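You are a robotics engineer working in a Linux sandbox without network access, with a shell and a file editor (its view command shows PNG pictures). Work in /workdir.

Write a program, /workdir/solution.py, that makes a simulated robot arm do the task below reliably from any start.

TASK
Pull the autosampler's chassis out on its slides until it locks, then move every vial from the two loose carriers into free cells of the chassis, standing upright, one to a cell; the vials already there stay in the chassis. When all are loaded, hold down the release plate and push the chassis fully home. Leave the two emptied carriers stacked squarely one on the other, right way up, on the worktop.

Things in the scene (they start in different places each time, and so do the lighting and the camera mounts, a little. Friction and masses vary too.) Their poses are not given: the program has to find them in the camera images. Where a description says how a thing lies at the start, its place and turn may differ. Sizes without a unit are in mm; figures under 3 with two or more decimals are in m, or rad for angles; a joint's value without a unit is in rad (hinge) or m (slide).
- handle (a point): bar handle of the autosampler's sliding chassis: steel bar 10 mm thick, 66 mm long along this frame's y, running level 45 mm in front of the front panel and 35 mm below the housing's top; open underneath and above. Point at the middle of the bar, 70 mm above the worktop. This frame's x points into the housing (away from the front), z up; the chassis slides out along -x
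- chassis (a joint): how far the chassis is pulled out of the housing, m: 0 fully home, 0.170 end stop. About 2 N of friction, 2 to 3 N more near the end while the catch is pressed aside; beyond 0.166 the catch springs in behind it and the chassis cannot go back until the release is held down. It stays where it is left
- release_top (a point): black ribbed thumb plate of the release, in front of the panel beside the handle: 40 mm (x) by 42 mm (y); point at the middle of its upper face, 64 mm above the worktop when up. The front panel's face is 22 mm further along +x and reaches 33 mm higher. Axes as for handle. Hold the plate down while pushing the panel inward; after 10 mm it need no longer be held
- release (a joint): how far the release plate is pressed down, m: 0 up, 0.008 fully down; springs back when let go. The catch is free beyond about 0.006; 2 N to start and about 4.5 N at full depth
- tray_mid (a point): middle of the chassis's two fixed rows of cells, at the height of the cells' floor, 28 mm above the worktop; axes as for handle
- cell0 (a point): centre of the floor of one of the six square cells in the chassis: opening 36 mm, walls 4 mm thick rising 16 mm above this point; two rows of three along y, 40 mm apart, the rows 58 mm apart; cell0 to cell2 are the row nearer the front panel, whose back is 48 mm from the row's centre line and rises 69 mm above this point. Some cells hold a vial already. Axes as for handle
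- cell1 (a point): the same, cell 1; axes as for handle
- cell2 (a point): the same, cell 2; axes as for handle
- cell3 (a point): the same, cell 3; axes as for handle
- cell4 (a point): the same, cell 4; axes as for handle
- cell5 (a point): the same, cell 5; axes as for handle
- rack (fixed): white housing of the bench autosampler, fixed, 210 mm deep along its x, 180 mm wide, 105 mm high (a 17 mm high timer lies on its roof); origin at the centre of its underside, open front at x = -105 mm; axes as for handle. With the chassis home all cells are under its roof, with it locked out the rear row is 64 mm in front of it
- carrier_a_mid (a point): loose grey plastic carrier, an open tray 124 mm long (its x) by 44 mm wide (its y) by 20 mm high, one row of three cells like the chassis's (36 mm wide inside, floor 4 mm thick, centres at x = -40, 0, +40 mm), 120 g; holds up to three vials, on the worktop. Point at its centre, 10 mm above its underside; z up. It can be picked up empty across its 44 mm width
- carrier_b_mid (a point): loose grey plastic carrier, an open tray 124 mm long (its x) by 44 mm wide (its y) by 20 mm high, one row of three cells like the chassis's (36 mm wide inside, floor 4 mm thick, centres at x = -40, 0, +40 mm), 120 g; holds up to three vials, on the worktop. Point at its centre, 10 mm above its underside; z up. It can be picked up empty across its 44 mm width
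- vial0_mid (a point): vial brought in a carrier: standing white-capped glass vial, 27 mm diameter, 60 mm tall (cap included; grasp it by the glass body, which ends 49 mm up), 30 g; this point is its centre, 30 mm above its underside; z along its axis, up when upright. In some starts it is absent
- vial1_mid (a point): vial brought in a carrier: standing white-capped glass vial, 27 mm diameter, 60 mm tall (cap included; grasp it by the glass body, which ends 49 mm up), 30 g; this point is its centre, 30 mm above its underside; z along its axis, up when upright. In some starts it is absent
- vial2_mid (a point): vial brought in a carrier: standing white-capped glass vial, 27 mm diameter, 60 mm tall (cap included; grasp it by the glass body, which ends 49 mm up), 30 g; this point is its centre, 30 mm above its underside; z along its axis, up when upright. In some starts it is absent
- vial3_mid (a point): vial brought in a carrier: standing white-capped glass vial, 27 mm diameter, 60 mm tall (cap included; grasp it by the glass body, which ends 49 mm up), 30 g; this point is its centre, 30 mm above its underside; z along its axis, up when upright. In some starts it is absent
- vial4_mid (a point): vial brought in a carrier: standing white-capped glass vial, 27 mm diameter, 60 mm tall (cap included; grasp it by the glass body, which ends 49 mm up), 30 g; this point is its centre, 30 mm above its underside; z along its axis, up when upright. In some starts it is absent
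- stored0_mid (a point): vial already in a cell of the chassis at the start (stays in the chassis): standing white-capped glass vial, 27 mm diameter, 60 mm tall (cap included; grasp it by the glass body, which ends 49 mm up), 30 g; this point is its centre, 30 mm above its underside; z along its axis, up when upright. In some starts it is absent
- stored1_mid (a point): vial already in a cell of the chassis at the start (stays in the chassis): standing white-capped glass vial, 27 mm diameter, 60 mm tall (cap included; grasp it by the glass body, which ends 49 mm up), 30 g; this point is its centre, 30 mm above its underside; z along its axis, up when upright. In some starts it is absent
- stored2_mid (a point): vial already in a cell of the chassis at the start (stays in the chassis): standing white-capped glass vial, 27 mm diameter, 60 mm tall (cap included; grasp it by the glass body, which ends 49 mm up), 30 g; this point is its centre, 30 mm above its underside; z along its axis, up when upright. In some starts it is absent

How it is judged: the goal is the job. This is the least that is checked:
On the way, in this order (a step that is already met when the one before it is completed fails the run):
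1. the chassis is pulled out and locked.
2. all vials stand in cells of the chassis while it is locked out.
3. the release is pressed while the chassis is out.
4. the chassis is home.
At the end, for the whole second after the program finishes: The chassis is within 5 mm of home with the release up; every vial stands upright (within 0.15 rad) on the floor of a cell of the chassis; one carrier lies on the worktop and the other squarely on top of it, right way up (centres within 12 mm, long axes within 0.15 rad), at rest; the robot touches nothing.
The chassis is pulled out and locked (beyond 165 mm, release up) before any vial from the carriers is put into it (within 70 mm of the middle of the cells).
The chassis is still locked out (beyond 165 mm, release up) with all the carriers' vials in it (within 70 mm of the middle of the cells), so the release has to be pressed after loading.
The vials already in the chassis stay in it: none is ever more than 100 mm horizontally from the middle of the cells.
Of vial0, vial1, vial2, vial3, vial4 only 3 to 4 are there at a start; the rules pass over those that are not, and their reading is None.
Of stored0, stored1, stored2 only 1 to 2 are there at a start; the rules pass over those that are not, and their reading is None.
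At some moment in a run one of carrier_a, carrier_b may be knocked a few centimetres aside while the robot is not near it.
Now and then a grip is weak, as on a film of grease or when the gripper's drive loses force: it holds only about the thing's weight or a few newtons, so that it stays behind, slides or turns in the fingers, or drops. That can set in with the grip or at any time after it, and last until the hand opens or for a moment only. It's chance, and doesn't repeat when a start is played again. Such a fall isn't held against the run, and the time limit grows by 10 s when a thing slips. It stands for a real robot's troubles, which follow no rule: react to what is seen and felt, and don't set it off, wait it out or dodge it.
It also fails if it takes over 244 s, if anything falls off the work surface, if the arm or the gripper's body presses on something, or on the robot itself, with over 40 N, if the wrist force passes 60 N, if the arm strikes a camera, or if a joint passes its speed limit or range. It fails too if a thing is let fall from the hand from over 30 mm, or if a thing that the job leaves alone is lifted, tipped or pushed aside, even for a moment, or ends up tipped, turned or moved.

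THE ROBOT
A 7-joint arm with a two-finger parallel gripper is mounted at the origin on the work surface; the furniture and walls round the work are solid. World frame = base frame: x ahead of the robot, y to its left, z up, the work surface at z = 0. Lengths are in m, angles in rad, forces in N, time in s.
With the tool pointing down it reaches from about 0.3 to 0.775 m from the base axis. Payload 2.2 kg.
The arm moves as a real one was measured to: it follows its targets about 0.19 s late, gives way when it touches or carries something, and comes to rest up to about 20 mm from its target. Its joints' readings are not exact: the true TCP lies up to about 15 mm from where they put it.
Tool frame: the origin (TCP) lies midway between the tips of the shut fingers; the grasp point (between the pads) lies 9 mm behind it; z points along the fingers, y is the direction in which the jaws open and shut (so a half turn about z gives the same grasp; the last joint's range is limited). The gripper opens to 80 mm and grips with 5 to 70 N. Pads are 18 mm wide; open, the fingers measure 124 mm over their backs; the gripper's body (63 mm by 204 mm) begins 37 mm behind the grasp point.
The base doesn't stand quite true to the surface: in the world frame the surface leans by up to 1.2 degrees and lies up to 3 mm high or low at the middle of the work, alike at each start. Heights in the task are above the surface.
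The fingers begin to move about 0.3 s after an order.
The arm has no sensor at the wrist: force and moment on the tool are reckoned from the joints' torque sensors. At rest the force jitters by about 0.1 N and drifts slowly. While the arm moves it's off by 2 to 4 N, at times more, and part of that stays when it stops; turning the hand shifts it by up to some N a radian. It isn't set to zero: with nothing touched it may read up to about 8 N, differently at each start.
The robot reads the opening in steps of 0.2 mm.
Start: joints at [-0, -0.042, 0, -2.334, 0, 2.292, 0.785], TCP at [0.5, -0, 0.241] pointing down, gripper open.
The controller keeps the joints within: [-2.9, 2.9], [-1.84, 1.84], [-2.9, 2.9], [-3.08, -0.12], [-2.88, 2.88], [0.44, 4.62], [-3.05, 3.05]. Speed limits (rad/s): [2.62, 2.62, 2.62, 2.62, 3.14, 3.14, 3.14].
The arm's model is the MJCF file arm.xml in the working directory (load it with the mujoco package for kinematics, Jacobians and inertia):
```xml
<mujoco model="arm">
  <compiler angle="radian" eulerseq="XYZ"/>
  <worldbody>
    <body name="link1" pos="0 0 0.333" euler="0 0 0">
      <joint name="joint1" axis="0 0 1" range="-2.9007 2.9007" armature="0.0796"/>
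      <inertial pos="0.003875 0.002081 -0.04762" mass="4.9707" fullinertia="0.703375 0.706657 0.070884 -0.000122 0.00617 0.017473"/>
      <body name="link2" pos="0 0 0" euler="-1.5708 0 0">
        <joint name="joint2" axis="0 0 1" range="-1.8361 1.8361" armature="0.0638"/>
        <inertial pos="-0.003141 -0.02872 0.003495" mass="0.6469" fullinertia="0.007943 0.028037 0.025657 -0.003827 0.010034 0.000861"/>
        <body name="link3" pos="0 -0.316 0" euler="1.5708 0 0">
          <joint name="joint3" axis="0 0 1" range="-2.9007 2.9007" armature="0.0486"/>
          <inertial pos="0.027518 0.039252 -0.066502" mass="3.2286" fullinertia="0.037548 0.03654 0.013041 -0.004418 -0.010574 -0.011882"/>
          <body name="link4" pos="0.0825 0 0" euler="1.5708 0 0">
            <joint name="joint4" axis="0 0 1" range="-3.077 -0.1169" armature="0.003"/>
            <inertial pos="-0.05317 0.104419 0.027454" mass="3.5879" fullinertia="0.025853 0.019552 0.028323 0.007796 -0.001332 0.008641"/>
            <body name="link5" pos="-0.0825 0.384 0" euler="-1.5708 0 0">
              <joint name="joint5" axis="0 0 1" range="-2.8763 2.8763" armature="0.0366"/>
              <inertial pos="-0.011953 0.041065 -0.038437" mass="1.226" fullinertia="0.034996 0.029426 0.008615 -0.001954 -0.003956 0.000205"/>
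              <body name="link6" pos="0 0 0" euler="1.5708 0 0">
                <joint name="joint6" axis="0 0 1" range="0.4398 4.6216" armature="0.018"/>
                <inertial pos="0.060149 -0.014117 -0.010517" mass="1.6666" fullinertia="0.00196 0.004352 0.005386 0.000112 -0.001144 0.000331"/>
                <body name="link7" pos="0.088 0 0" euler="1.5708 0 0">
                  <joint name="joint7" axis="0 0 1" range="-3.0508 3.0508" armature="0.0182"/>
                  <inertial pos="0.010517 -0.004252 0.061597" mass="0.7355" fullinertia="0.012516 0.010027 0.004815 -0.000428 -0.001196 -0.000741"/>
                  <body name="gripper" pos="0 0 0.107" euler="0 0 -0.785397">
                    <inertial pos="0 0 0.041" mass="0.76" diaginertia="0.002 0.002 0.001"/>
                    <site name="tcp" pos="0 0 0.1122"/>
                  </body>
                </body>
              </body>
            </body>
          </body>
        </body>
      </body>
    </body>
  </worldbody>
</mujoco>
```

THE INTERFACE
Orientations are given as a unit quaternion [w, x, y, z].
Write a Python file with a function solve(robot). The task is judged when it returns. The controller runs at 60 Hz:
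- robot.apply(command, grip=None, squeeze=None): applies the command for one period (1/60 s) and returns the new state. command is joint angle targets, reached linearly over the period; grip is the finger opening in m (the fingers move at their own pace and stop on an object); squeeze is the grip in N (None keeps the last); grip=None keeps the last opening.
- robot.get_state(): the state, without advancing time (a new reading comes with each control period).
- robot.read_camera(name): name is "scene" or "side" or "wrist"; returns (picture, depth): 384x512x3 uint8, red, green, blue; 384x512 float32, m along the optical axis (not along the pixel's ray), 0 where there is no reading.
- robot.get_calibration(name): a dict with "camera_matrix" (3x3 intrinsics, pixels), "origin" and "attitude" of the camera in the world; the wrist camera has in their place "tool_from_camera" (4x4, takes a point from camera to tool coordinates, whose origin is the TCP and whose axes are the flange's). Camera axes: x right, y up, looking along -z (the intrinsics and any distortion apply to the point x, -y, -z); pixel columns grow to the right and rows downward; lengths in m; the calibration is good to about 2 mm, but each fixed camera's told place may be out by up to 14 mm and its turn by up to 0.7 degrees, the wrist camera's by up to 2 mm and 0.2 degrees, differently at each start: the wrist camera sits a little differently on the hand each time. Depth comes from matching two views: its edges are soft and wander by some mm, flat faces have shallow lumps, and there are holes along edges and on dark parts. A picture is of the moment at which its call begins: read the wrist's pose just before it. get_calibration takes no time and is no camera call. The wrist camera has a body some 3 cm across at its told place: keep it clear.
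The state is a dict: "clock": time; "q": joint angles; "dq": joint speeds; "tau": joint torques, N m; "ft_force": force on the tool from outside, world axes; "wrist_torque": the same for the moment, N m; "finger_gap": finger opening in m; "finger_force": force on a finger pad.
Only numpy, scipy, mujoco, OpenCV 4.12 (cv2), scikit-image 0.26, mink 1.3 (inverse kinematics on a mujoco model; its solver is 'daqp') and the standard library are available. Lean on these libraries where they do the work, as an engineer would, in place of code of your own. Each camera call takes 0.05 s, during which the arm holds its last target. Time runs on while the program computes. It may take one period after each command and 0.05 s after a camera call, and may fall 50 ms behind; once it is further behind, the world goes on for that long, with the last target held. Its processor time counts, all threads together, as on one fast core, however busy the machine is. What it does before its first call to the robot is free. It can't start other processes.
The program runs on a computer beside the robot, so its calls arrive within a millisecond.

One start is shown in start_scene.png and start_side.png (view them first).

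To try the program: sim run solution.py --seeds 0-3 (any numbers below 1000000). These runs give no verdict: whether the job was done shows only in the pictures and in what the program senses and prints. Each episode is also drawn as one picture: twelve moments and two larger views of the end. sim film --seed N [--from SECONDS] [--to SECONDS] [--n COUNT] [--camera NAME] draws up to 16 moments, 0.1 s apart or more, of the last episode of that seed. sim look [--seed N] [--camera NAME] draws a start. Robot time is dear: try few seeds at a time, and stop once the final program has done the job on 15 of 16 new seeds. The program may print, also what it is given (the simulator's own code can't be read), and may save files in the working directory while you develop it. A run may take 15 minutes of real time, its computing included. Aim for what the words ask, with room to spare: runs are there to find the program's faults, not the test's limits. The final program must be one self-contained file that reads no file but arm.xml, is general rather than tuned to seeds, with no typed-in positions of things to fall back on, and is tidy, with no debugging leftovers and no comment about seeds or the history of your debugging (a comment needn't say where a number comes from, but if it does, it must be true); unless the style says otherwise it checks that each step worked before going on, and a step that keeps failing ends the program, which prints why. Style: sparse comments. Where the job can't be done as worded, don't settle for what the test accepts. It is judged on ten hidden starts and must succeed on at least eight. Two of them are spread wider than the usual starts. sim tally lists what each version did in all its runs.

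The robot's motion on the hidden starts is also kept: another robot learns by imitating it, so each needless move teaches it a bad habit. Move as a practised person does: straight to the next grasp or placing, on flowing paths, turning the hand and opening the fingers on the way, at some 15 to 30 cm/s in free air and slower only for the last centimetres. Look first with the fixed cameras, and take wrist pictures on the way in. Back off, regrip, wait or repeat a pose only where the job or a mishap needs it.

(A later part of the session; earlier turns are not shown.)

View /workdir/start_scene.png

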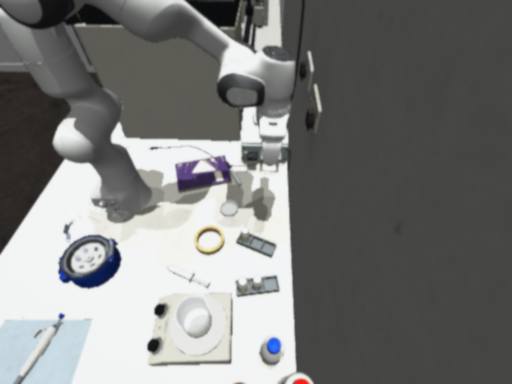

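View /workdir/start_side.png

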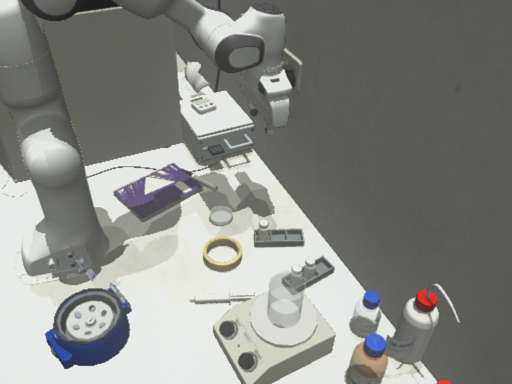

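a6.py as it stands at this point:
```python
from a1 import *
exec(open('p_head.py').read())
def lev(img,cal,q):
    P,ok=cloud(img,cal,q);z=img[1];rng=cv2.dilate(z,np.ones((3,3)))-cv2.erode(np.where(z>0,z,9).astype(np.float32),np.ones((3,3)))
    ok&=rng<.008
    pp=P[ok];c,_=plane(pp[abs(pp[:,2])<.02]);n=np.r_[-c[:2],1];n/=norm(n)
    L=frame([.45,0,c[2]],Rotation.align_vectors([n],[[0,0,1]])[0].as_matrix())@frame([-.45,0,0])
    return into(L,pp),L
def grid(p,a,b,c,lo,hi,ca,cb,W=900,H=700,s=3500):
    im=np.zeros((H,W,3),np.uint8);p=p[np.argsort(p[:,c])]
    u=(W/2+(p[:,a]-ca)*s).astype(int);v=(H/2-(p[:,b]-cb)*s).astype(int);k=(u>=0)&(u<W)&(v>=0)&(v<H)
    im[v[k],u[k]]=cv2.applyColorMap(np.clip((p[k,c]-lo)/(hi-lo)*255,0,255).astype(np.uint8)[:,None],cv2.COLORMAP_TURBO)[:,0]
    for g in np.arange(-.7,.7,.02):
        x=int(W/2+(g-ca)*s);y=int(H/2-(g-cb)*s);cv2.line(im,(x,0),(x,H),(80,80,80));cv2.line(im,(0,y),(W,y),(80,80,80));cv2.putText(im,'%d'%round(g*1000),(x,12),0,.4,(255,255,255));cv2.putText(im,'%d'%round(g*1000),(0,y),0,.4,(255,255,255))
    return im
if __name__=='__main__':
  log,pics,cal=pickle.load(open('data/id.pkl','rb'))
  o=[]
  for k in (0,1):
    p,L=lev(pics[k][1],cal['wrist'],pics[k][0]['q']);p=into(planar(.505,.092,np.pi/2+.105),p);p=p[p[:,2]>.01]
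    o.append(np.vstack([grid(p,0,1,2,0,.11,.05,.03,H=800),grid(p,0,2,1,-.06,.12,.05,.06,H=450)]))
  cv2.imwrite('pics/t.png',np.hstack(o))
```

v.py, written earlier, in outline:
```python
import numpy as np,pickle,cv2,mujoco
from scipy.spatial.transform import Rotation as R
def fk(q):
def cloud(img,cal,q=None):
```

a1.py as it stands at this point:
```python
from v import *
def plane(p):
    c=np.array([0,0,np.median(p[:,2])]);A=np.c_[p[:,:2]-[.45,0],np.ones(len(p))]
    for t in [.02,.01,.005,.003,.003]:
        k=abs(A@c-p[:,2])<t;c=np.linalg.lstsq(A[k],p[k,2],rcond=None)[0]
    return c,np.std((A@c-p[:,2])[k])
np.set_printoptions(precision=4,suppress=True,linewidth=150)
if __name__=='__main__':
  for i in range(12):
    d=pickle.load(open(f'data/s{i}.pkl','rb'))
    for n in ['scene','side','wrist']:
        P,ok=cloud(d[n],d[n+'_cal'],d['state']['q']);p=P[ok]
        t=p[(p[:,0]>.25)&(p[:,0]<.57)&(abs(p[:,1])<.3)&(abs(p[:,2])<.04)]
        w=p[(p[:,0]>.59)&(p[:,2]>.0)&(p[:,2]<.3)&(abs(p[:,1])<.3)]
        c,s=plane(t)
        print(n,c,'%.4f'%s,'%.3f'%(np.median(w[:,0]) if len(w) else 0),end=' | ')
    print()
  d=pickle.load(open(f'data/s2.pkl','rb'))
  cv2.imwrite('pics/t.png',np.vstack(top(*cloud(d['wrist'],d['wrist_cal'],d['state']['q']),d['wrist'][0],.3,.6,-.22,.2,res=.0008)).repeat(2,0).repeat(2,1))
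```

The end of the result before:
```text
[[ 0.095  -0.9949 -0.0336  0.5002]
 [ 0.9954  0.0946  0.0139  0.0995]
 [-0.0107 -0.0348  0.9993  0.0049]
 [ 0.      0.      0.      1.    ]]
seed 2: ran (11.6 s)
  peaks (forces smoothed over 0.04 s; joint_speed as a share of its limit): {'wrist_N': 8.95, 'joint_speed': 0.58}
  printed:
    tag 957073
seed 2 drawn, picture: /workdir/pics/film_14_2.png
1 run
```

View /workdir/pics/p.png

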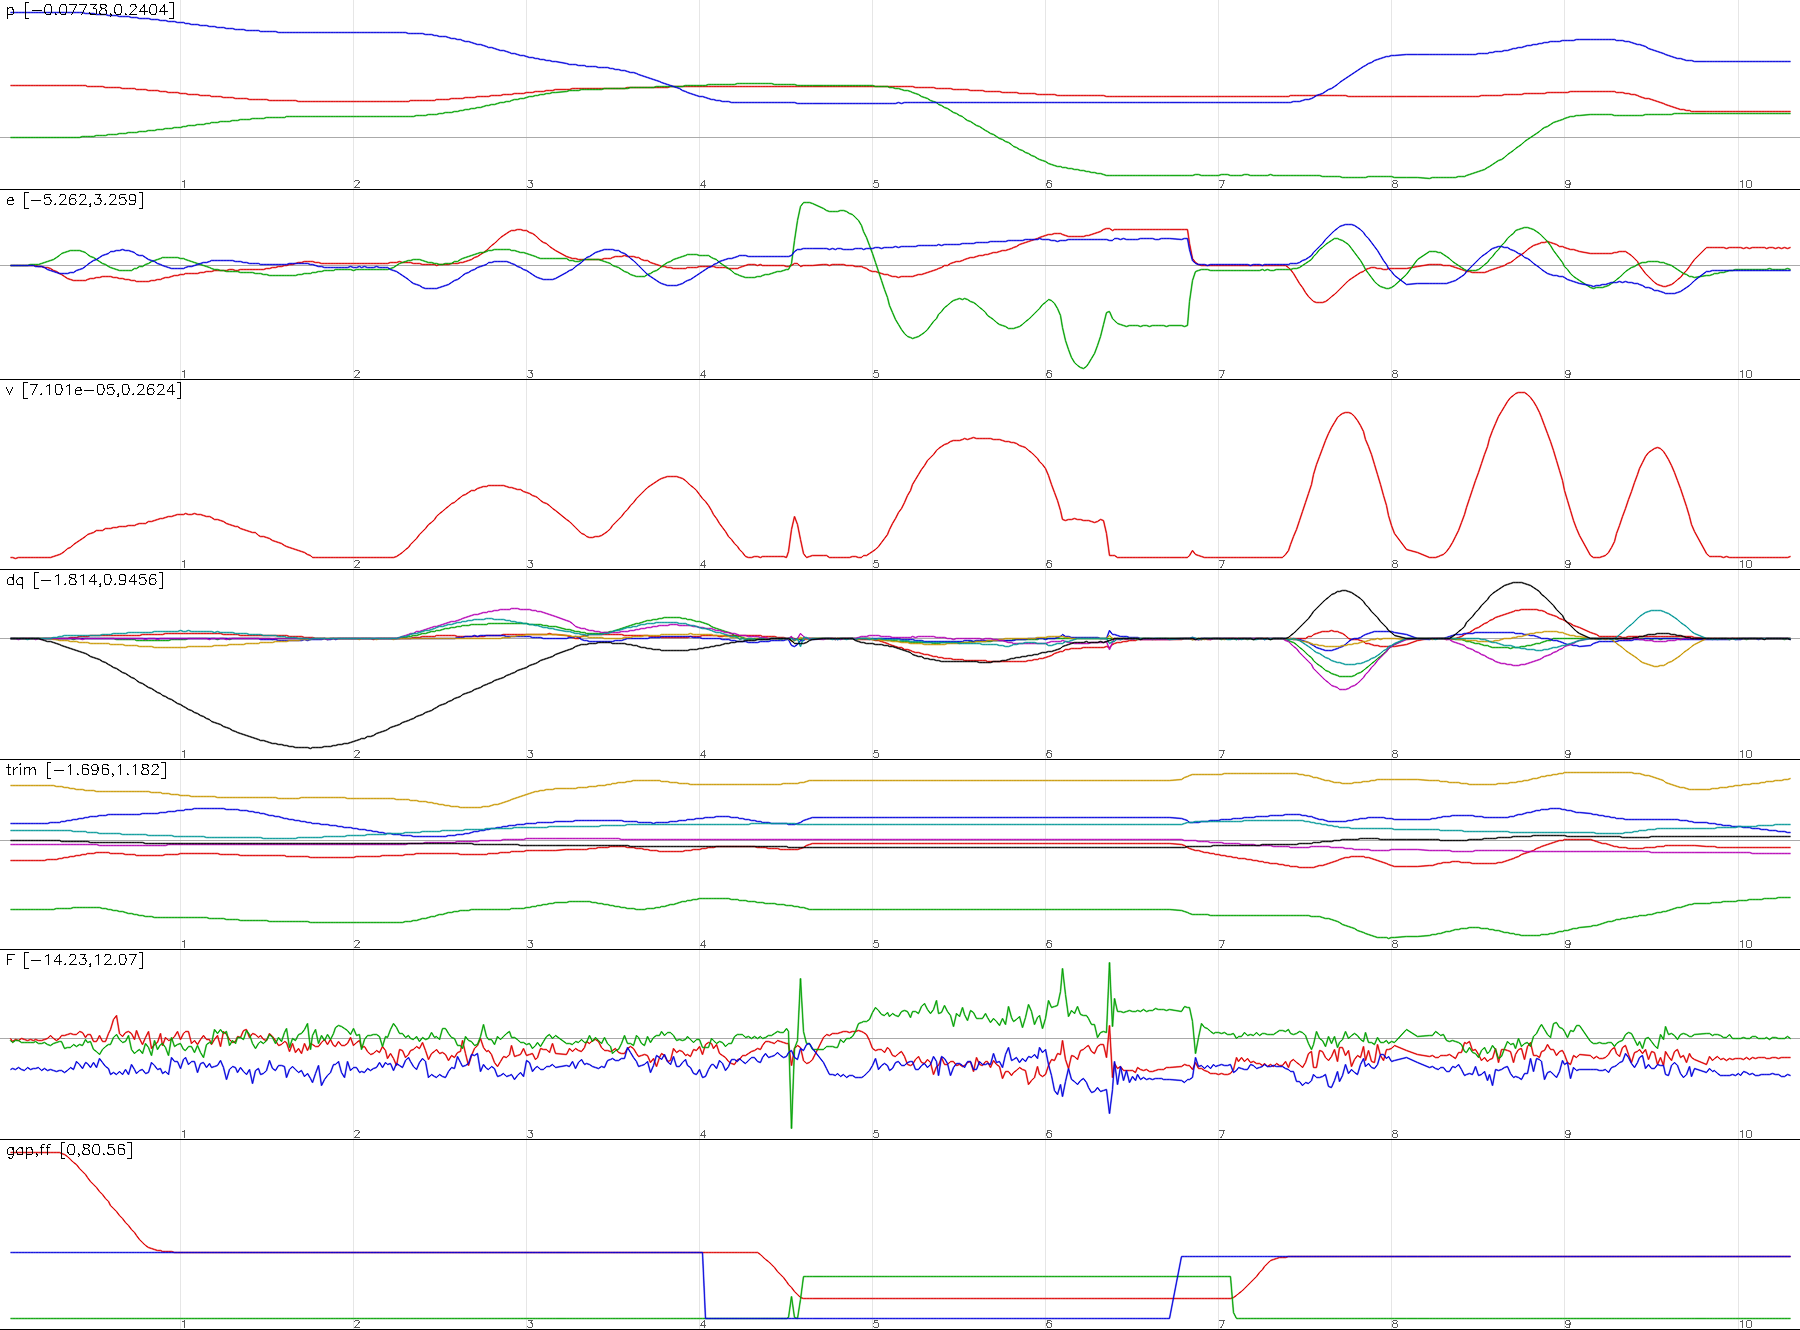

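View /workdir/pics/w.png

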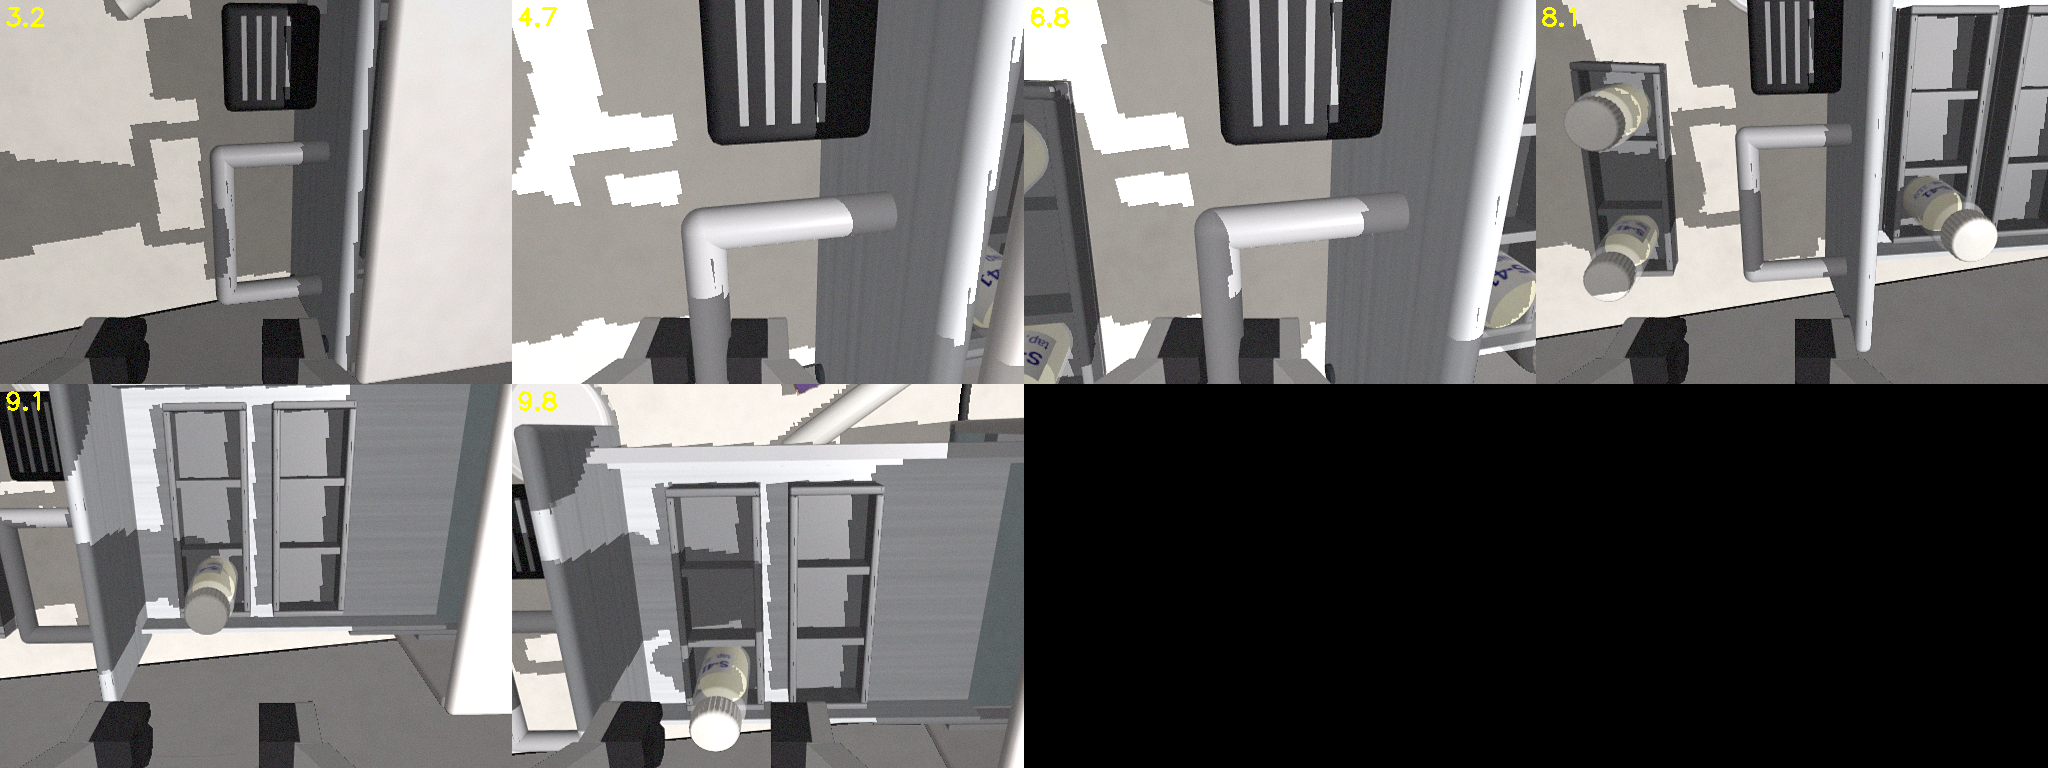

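```bash
cd /workdir; cat > a7.py <<'E'
from a6 import *
log,pics,cal=pickle.load(open('data/run_957073.pkl','rb'));H=np.load('data/H2.npy')
w=[o for n,c,o in pics if n=='wrist'];o=[]
for k in (3,5):
    img,T,gap=w[k];c=dict(cal['wrist']);P,ok=cloud(img,c,np.zeros(7));P=out_of(T,into(fk(np.zeros(7)),P))
    z=img[1];rng=cv2.dilate(z,np.ones((3,3)))-cv2.erode(np.where(z>0,z,9).astype(np.float32),np.ones((3,3)))
    p=into(H@planar(-.175,0,0),P[ok&(rng<.008)]);p=p[(p[:,2]>.01)&(p[:,2]<.12)]
    cx=.03 if k==3 else .14
    o.append(np.vstack([grid(p,0,1,2,0,.11,cx,.03,H=800),grid(p,0,2,1,-.06,.12,cx,.06,H=450)]))
cv2.imwrite('pics/t.png',np.hstack(o))
E
python a7.py
```

View /workdir/pics/t.png

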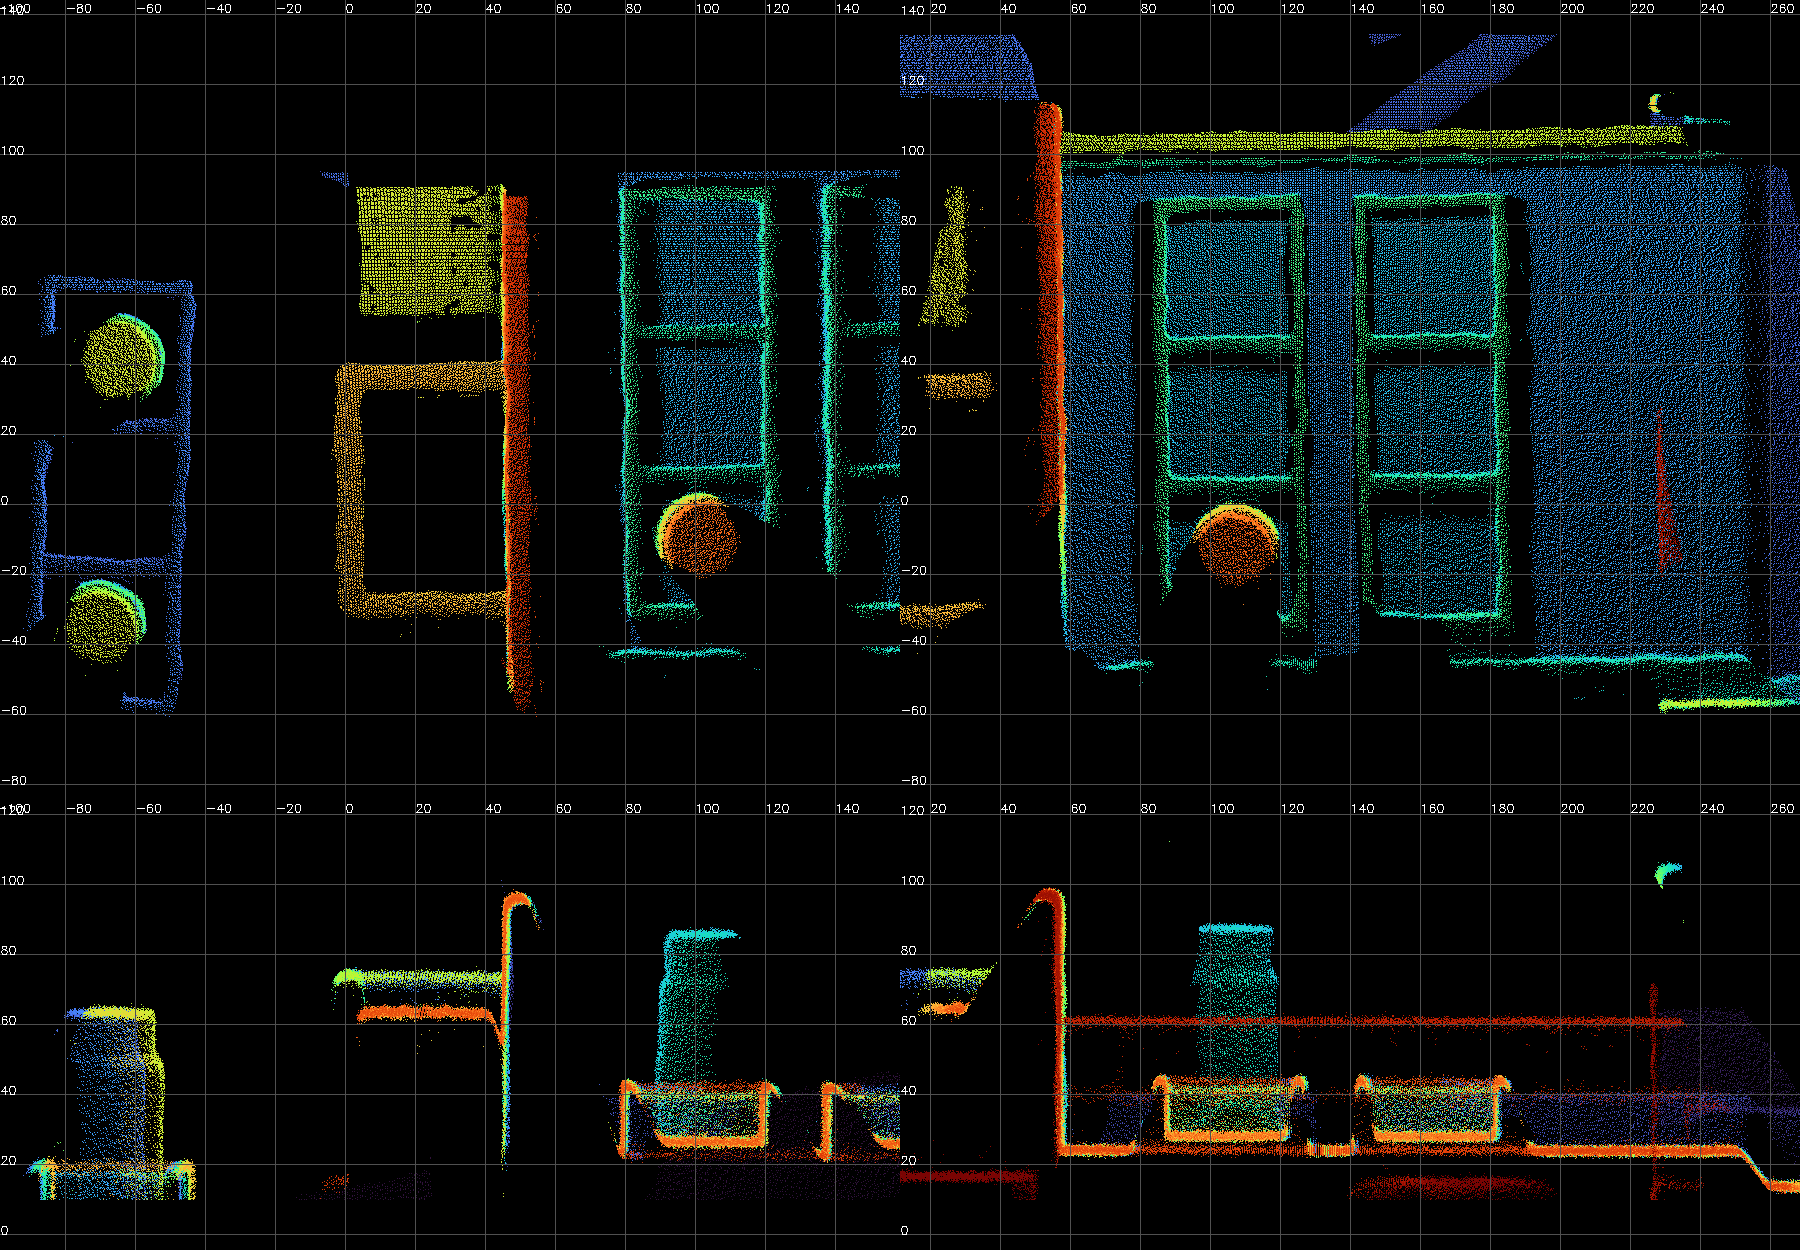

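```bash
cd /workdir; cat > p_see.py <<'E'

# ---------------------------------------------------------------- shapes

class Shape:
    """A union of boxes, each given as (x0, x1, y0, y1, z0, z1) in mm."""

    def __init__(self, boxes):
        limits = np.array(boxes, float).reshape(-1, 3, 2) / 1000
        self.low, self.high = limits[..., 0], limits[..., 1]
        self.middle = limits.mean(2).T[..., None].astype(np.float32)
        self.half = ((self.high - self.low) / 2).T[..., None].astype(np.float32)

    def distance(self, points):
        d = np.abs(np.float32(points).T[:, None] - self.middle) - self.half
        return (np.sqrt((np.maximum(d, 0) ** 2).sum(0)) + np.minimum(d.max(0), 0)).min(0).astype(float)

    def covers(self, points, margin=0.0):
        xy = np.asarray(points)[..., :2]
        return ((xy > self.low.min(0)[:2] - margin) & (xy < self.high.max(0)[:2] + margin)).all(-1)

    def tops(self, step=0.005):
        grids = [np.meshgrid(*(np.linspace(a[i], b[i], int((b[i] - a[i]) / step) + 2) for i in (0, 1)), b[2])
                 for a, b in zip(self.low, self.high)]
        return np.vstack([np.stack(g, -1).reshape(-1, 3) for g in grids])

    def corners(self):
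        return np.array([c for a, b in zip(self.low, self.high) for c in itertools.product(*zip(a, b))])


def cell_row(x, y, z):
    """Boxes of a row of three cells along y."""
    return ([(x - 22, x + 22, y - 62, y + 62, z, z + 4)]
            + [(x + s - 2, x + s + 2, y - 62, y + 62, z, z + 20) for s in (-20, 20)]
            + [(x - 22, x + 22, y + s - 2, y + s + 2, z, z + 20) for s in (-60, -20, 20, 60)])


def hand_shape(opening):
    """Fingers, body, camera and wrist, in the tool frame."""
    g = opening * 500
    return Shape([(-9, 9, g, g + 14, -46, 0), (-9, 9, -g - 14, -g, -46, 0),
                  (-11, 11, g, g + 23, -46, -20), (-11, 11, -g - 23, -g, -46, -20),
                  (-32, 32, -102, 102, -140, -46), (30, 93, -3, 35, -140, -75), (-48, 48, -48, 48, -330, -140)])


# Each thing's frame lies on the worktop. The chassis's is under the handle, and the housing's is
# that of the chassis when home. A carrier's has y along its length.
FRONT_BOXES = [(-5, 5, -38, 38, 65, 75), (0, 45, 28, 38, 65, 75), (0, 45, -38, -28, 65, 75),
               (3, 43, 49, 91, 58, 64), (45, 53, -63, 113, 22, 97)]
TRAY_BOXES = cell_row(101, 25, 24) + cell_row(159, 25, 24) + [(53, 250, -45, 95, 20, 24)]
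HOUSING_BOXES = [(53, 263, -65, 115, 97, 105)]
CHASSIS = Shape(FRONT_BOXES + TRAY_BOXES)
HOUSING = Shape(HOUSING_BOXES)
SHUT = Shape(FRONT_BOXES + HOUSING_BOXES)
CARRIER = Shape(cell_row(0, 0, 0))
CARRIER_BLOCK = Shape([(-22, 22, -62, 62, 0, 20)])
CELLS = np.array([(x, y, 0.028) for x in (0.101, 0.159) for y in (-0.015, 0.025, 0.065)])
CARRIER_CELLS = np.array([(0, y, 0.004) for y in (-0.04, 0, 0.04)])
BAR = np.array([0, 0, 0.07])
PLATE = np.array([0.023, 0.07, 0.064])
PANEL_X, TRAVEL = 0.045, 0.17
CARRIER_HEIGHT, CARRIER_WIDTH = 0.02, 0.044
VIAL_RADIUS, CAP_RADIUS, SHOULDER, VIAL_HEIGHT = 0.0135, 0.0115, 0.049, 0.06


def vial_distance(points):
    """Signed distance to a vial that stands at the origin."""
    r, z = norm(points[:, :2]), points[:, 2]
    parts = []
    for radius, top in ((VIAL_RADIUS, SHOULDER), (CAP_RADIUS, VIAL_HEIGHT)):
        a, b = r - radius, np.abs(z - top / 2) - top / 2
        parts.append(np.hypot(np.maximum(a, 0), np.maximum(b, 0)) + np.minimum(np.maximum(a, b), 0))
    return np.minimum(*parts)


# ---------------------------------------------------------------- seeing

def unproject(depth, intrinsics, stride, max_step):
    """Camera-frame points, leaving out holes and the smear at depth edges; also their pixel mask."""
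    kernel = np.ones((3, 3), np.uint8)
    step = cv2.dilate(depth, kernel) - cv2.erode(np.where(depth > 0, depth, np.float32(9)), kernel)
    keep = np.zeros(depth.shape, bool)
    keep[::stride, ::stride] = ((depth > 0) & (step < max_step * depth))[::stride, ::stride]
    v, u = np.nonzero(keep)
    z = depth[keep]
    x, y = (u - intrinsics[0, 2]) / intrinsics[0, 0], (intrinsics[1, 2] - v) / intrinsics[1, 1]
    return np.column_stack([x * z, y * z, -z]), keep


def thin(points, count):
    return points[::len(points) // count + 1]


def level(points, prior, bands):
    """Frame in which the worktop is z = 0; it stays near the prior where little worktop shows."""
    p = into(prior, thin(points, 4000))
    centre = np.median(p[:, :2], axis=0)
    A = np.column_stack([p[:, :2] - centre, np.ones(len(p))])
    c = np.zeros(3)
    for band in bands:
        near = np.abs(A @ c - p[:, 2]) < band
        c = np.linalg.solve(A[near].T @ A[near] + np.diag([0.1, 0.1, 5]), A[near].T @ p[near, 2])
    return prior @ frame((*centre, c[2]), Rotation.from_rotvec([c[1], -c[0], 0]).as_matrix()) @ frame((*-centre, 0))


def slab(points, low, high):
    return points[(points[:, 2] > low) & (points[:, 2] < high)]


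def raster(points, centre, reach, pixel):
    n = 2 * int(reach / pixel) + 1
    ij = np.round((points[:, :2] - centre) / pixel).astype(int) + n // 2
    ij = ij[((ij >= 0) & (ij < n)).all(1)]
    image = np.zeros((n, n), np.float32)
    image[ij[:, 1], ij[:, 0]] = 1
    return image


def match(layers, centre, reach, yaws, pixel, border):
    """Best (x, y, yaw) and score for layers of (points, shape, heights of its tops, weight).

    Points count for a pose where they fall on those tops, and against it elsewhere in its outline.
    """
    outline = np.vstack([shape.corners()[:, :2] for _, shape, _, _ in layers])
    low, high = outline.min(0) - border, outline.max(0) + border
    middle = (low + high) / 2
    r = int(norm(high - low) / 2 / pixel) + 1
    xy = np.stack(np.meshgrid(*[np.arange(-r, r + 1) * pixel] * 2), -1) + middle
    centre = np.asarray(centre)[:2]
    pairs = []
    for points, shape, heights, weight in layers:
        on = np.zeros(xy.shape[:2], bool)
        for a, b in zip(shape.low, shape.high):
            if heights[0] < b[2] < heights[1]:
                on |= ((xy > a[:2] - pixel / 2) & (xy < b[:2] + pixel / 2)).all(-1)
        template = np.where(on, 1.0, -0.6) * ((xy > low) & (xy < high)).all(-1) * weight / on.sum()
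        image = raster(points, centre, reach + r * pixel, pixel)
        pairs.append((cv2.morphologyEx(image, cv2.MORPH_CLOSE, np.ones((3, 3))), np.float32(template)))
    best = (-np.inf, None)
    for yaw in yaws:
        spin = cv2.getRotationMatrix2D((r, r), -np.degrees(yaw), 1)
        scores = sum(cv2.matchTemplate(image, cv2.warpAffine(template, spin, template.shape), cv2.TM_CCORR)
                     for image, template in pairs)
        _, score, _, at = cv2.minMaxLoc(scores)
        if score > best[0]:
            place = centre + (np.array(at) - len(scores) // 2) * pixel - planar(0, 0, yaw)[:2, :2] @ middle
            best = (score, (*place, yaw))
    return best[1], best[0]


def robust_fit(residual, size):
    return least_squares(residual, np.zeros(size), jac=lambda x: slopes(residual, x), loss="cauchy",
                         f_scale=0.0012, max_nfev=9, xtol=1e-3, ftol=1e-3, x_scale="jac")


def slopes(residual, x, step=2e-4):
    here = residual(x)
    return np.column_stack([(residual(x + step * e) - here) / step for e in np.eye(len(x))])


def fit(shape, points, T, band=0.006):
    """Refine the pose T of a shape on the worktop; also returns the number of points that agree."""
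    p = into(T, points)
    p = thin(p[shape.covers(p, band)], 3000)
    p = thin(p[np.abs(shape.distance(p)) < band], 1200)
    if len(p) < 30:
        return T, 0
    pivot = frame((*p[:, :2].mean(0), 0))
    p = into(pivot, p)
    nudge = lambda x: planar(x[0], x[1], 10 * x[2], x[3])
    result = robust_fit(lambda x: shape.distance(out_of(pivot, into(nudge(x), p))), 4)
    return T @ pivot @ nudge(result.x) @ np.linalg.inv(pivot), int((np.abs(result.fun) < 0.002).sum())


def standing_vials(points, floor):
    """Bases of the vials whose caps show at the right height above the floor."""
    top = floor + VIAL_HEIGHT
    caps = slab(points, top - 0.0035, top + 0.004)
    if len(caps) < 10:
        return []
    centre, pixel = np.median(caps[:, :2], axis=0), 0.002
    image = cv2.dilate(raster(caps, centre, 0.25, pixel), np.ones((2, 2)))
    _, _, stats, middles = cv2.connectedComponentsWithStats(np.uint8(image))
    bases = []
    for (_, _, w, h, area), middle in zip(stats[1:], middles[1:]):
        if area * pixel ** 2 < 2e-4 or max(w, h) * pixel > 0.036:
            continue
        base = np.r_[centre + (middle - 0.5 - len(image) // 2) * pixel, floor]
        p = slab(points[norm(points[:, :2] - base[:2]) < 0.018] - base, 0.022, 0.068)
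        if len(p) > 20 and np.percentile(p[:, 2], 95) < VIAL_HEIGHT + 0.004:
            p = thin(p, 300)
            bases.append(base + np.r_[robust_fit(lambda x: vial_distance(p - np.r_[x, 0]), 2).x, 0])
    return bases


def without_vials(points, bases):
    for base in bases:
        points = points[norm(points[:, :2] - base[:2]) > VIAL_RADIUS + 0.002]
    return points


def flat(T):
    return planar(T[0, 3], T[1, 3], heading(T))

E
cat > t1.py <<'E'
import pickle,time
for f in ['head','see']:exec(open(f'p_{f}.py').read())
from v import fk
from a6 import grid
np.set_printoptions(precision=4,suppress=True,linewidth=170)
def fixed(d,n):
    cal=d[n+'_cal'];rgb,z=d[n];p,keep=unproject(z,cal['camera_matrix'],1,.03)
    p=out_of(frame(cal['origin'],Rotation.from_quat(cal['attitude'],scalar_first=True).as_matrix()),p)
    r=norm(p[:,:2]);k=(r>.25)&(r<.9)&(p[:,0]>.15)&(p[:,2]>-.05)
    p=p[k];c=rgb[keep][k].astype(float)
    L=level(slab(p,-.05,.05),np.eye(4),(.03,.012,.006,.004,.003));return into(L,p),c
if __name__=='__main__':
  ims=[]
  for i in range(12):
    d=pickle.load(open(f'data/s{i}.pkl','rb'));out=[]
    for n in ('scene','side'):
        t0=time.time();p,c=fixed(d,n)
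        tab=np.median(c[abs(p[:,2])<.003].mean(1))
        rk,sc=match([(slab(p,.099,.111),SHUT,(.1,.11),1),(slab(p,.055,.08),SHUT,(.06,.08),.3)],(.45,0),.4,np.arange(-np.pi,np.pi,.07),.006,.02)
        t1=time.time()-t0
        dark=(c.mean(1)<.62*tab)&(np.ptp(c,axis=1)<.25*c.max(1)+5)
        q=slab(p[dark],.005,.028);q=np.vstack([q,slab(p,.045,.068)]);q=q[~SHUT.covers(into(planar(*rk),q),.02)]
        im=raster(q,(.45,-.1),.3,.002);im=np.uint8(np.dstack([im*255]*3));cs=[]
        for k in range(3):
            ca,s2=match([(q,CARRIER_BLOCK,(0,1),1)],(.45,0),.4,np.arange(0,np.pi,.1),.004,.012);cs+=[*ca,s2]
            cv2.polylines(im,[np.int32((out_of(planar(*ca),CARRIER_BLOCK.corners()[[0,2,6,4]])[:,:2]-(.45,-.1))/.002+150)],True,(0,0,255) if k<2 else (255,0,0))
            q=q[~CARRIER_BLOCK.covers(into(planar(*ca),q),.006)]
        ims.append(im);print(i,n,np.array(rk),'%.2f'%sc,np.array(cs).round(3),'%.2f %.2f'%(t1,time.time()-t0))
  cv2.imwrite('pics/t.png',np.vstack([np.hstack(ims[i:i+6]) for i in range(0,24,6)]))
E
OMP_NUM_THREADS=1 python t1.py
```

View /workdir/pics/t.png

```text
0 scene [0.493  0.0972 1.4784] 0.40 [ 0.382 -0.264  2.     0.628  0.458 -0.132  1.7    0.604  0.302  0.18   1.2    0.405] 0.10 0.15
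0 side [0.487  0.1152 1.4784] 0.78 [ 0.378 -0.256  1.9    0.748  0.454 -0.124  1.6    0.731  0.222 -0.4    0.     0.595] 0.09 0.15
1 scene [0.5291 0.1603 1.6184] 0.31 [ 0.498 -0.084  2.     0.71   0.466 -0.312  1.3    0.706  0.238  0.172  1.8    0.644] 0.08 0.13
1 side [0.5346 0.1659 1.7584] 0.78 [ 0.498 -0.092  2.     0.815  0.25   0.172  1.8    0.733  0.362  0.12   0.6    0.714] 0.08 0.14
2 scene [0.487  0.1152 1.4784] 0.41 [ 0.482 -0.228  1.4    0.635  0.458 -0.128  1.4    0.61   0.226 -0.4    0.     0.416] 0.09 0.14
2 side [0.5081 0.1225 1.5484] 0.79 [ 0.498 -0.228  1.2    0.751  0.474 -0.124  1.3    0.718  0.238 -0.4    0.1    0.656] 0.09 0.15
3 scene [0.5021 0.0985 1.5484] 0.44 [ 0.486 -0.232  1.8    0.582  0.486 -0.32   1.5    0.44   0.234 -0.4    0.1    0.383] 0.08 0.14
3 side [0.5171 0.1063 1.6184] 0.72 [ 0.494 -0.236  1.7    0.83   0.514 -0.324  1.6    0.599  0.238 -0.4    0.     0.564] 0.09 0.15
4 scene [0.4778 0.1207 1.4084] 0.32 [ 0.482 -0.08   1.8    0.659  0.434 -0.236  1.3    0.51   0.222 -0.4    3.1    0.358] 0.09 0.15
4 side [0.493  0.1272 1.4784] 0.76 [ 0.438 -0.236  1.3    0.869  0.486 -0.08   1.8    0.752  0.254  0.192  1.8    0.56 ] 0.10 0.17
5 scene [0.5021 0.1525 1.5484] 0.33 [ 0.462 -0.128  1.4    0.751  0.438 -0.28   1.4    0.598  0.29   0.128  0.5    0.586] 0.08 0.14
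5 side [0.5021 0.1585 1.5484] 0.79 [ 0.454 -0.124  1.3    0.869  0.434 -0.268  1.3    0.676  0.286  0.124  0.5    0.66 ] 0.08 0.14
6 scene [0.499  0.1152 1.4784] 0.34 [ 0.298  0.096  2.     0.541  0.498 -0.232  2.     0.526  0.454 -0.116  1.3    0.464] 0.09 0.15
6 side [0.5141 0.1225 1.5484] 0.74 [ 0.494 -0.236  2.     0.776  0.462 -0.112  1.2    0.772  0.234 -0.4    0.1    0.56 ] 0.10 0.16
7 scene [0.4961 0.1645 1.5484] 0.39 [ 0.302  0.104  1.9    0.746  0.466 -0.128  1.7    0.691  0.474 -0.296  1.6    0.68 ] 0.08 0.14
7 side [0.4901 0.1705 1.5484] 0.77 [ 0.466 -0.124  1.6    0.854  0.222 -0.4    0.     0.622  0.482 -0.292  1.6    0.598] 0.09 0.16
8 scene [0.5201 0.1585 1.5484] 0.32 [ 0.33   0.16   0.4    0.685  0.438 -0.296  1.2    0.614  0.286  0.092  1.1    0.549] 0.10 0.15
8 side [0.52   0.1628 1.6884] 0.75 [ 0.322  0.136  0.4    0.72   0.422 -0.304  1.2    0.711  0.27   0.1    3.1    0.608] 0.09 0.15
9 scene [0.5171 0.1123 1.6184] 0.39 [ 0.482 -0.136  1.7    0.746  0.462 -0.28   1.5    0.496  0.222 -0.4    0.     0.392] 0.08 0.14
9 side [0.514  0.1328 1.6884] 0.77 [ 0.29   0.108  2.     0.776  0.474 -0.124  1.7    0.677  0.278  0.192  1.1    0.641] 0.09 0.16
10 scene [0.5081 0.1105 1.5484] 0.41 [ 0.458 -0.144  1.6    0.772  0.33   0.172  0.5    0.726  0.294  0.136  0.5    0.707] 0.09 0.15
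10 side [0.493  0.1152 1.4784] 0.79 [ 0.294  0.108  1.9    0.747  0.27   0.156  1.9    0.738  0.49  -0.288  1.6    0.67 ] 0.09 0.15
11 scene [0.481  0.1152 1.4784] 0.44 [ 0.402 -0.312  1.2    0.868  0.454 -0.212  1.1    0.662  0.314  0.168  0.7    0.37 ] 0.08 0.13
11 side [0.4961 0.1345 1.5484] 0.81 [ 0.466 -0.2    1.2    0.842  0.318  0.168  0.4    0.715  0.27   0.116  2.8    0.601] 0.09 0.15
```

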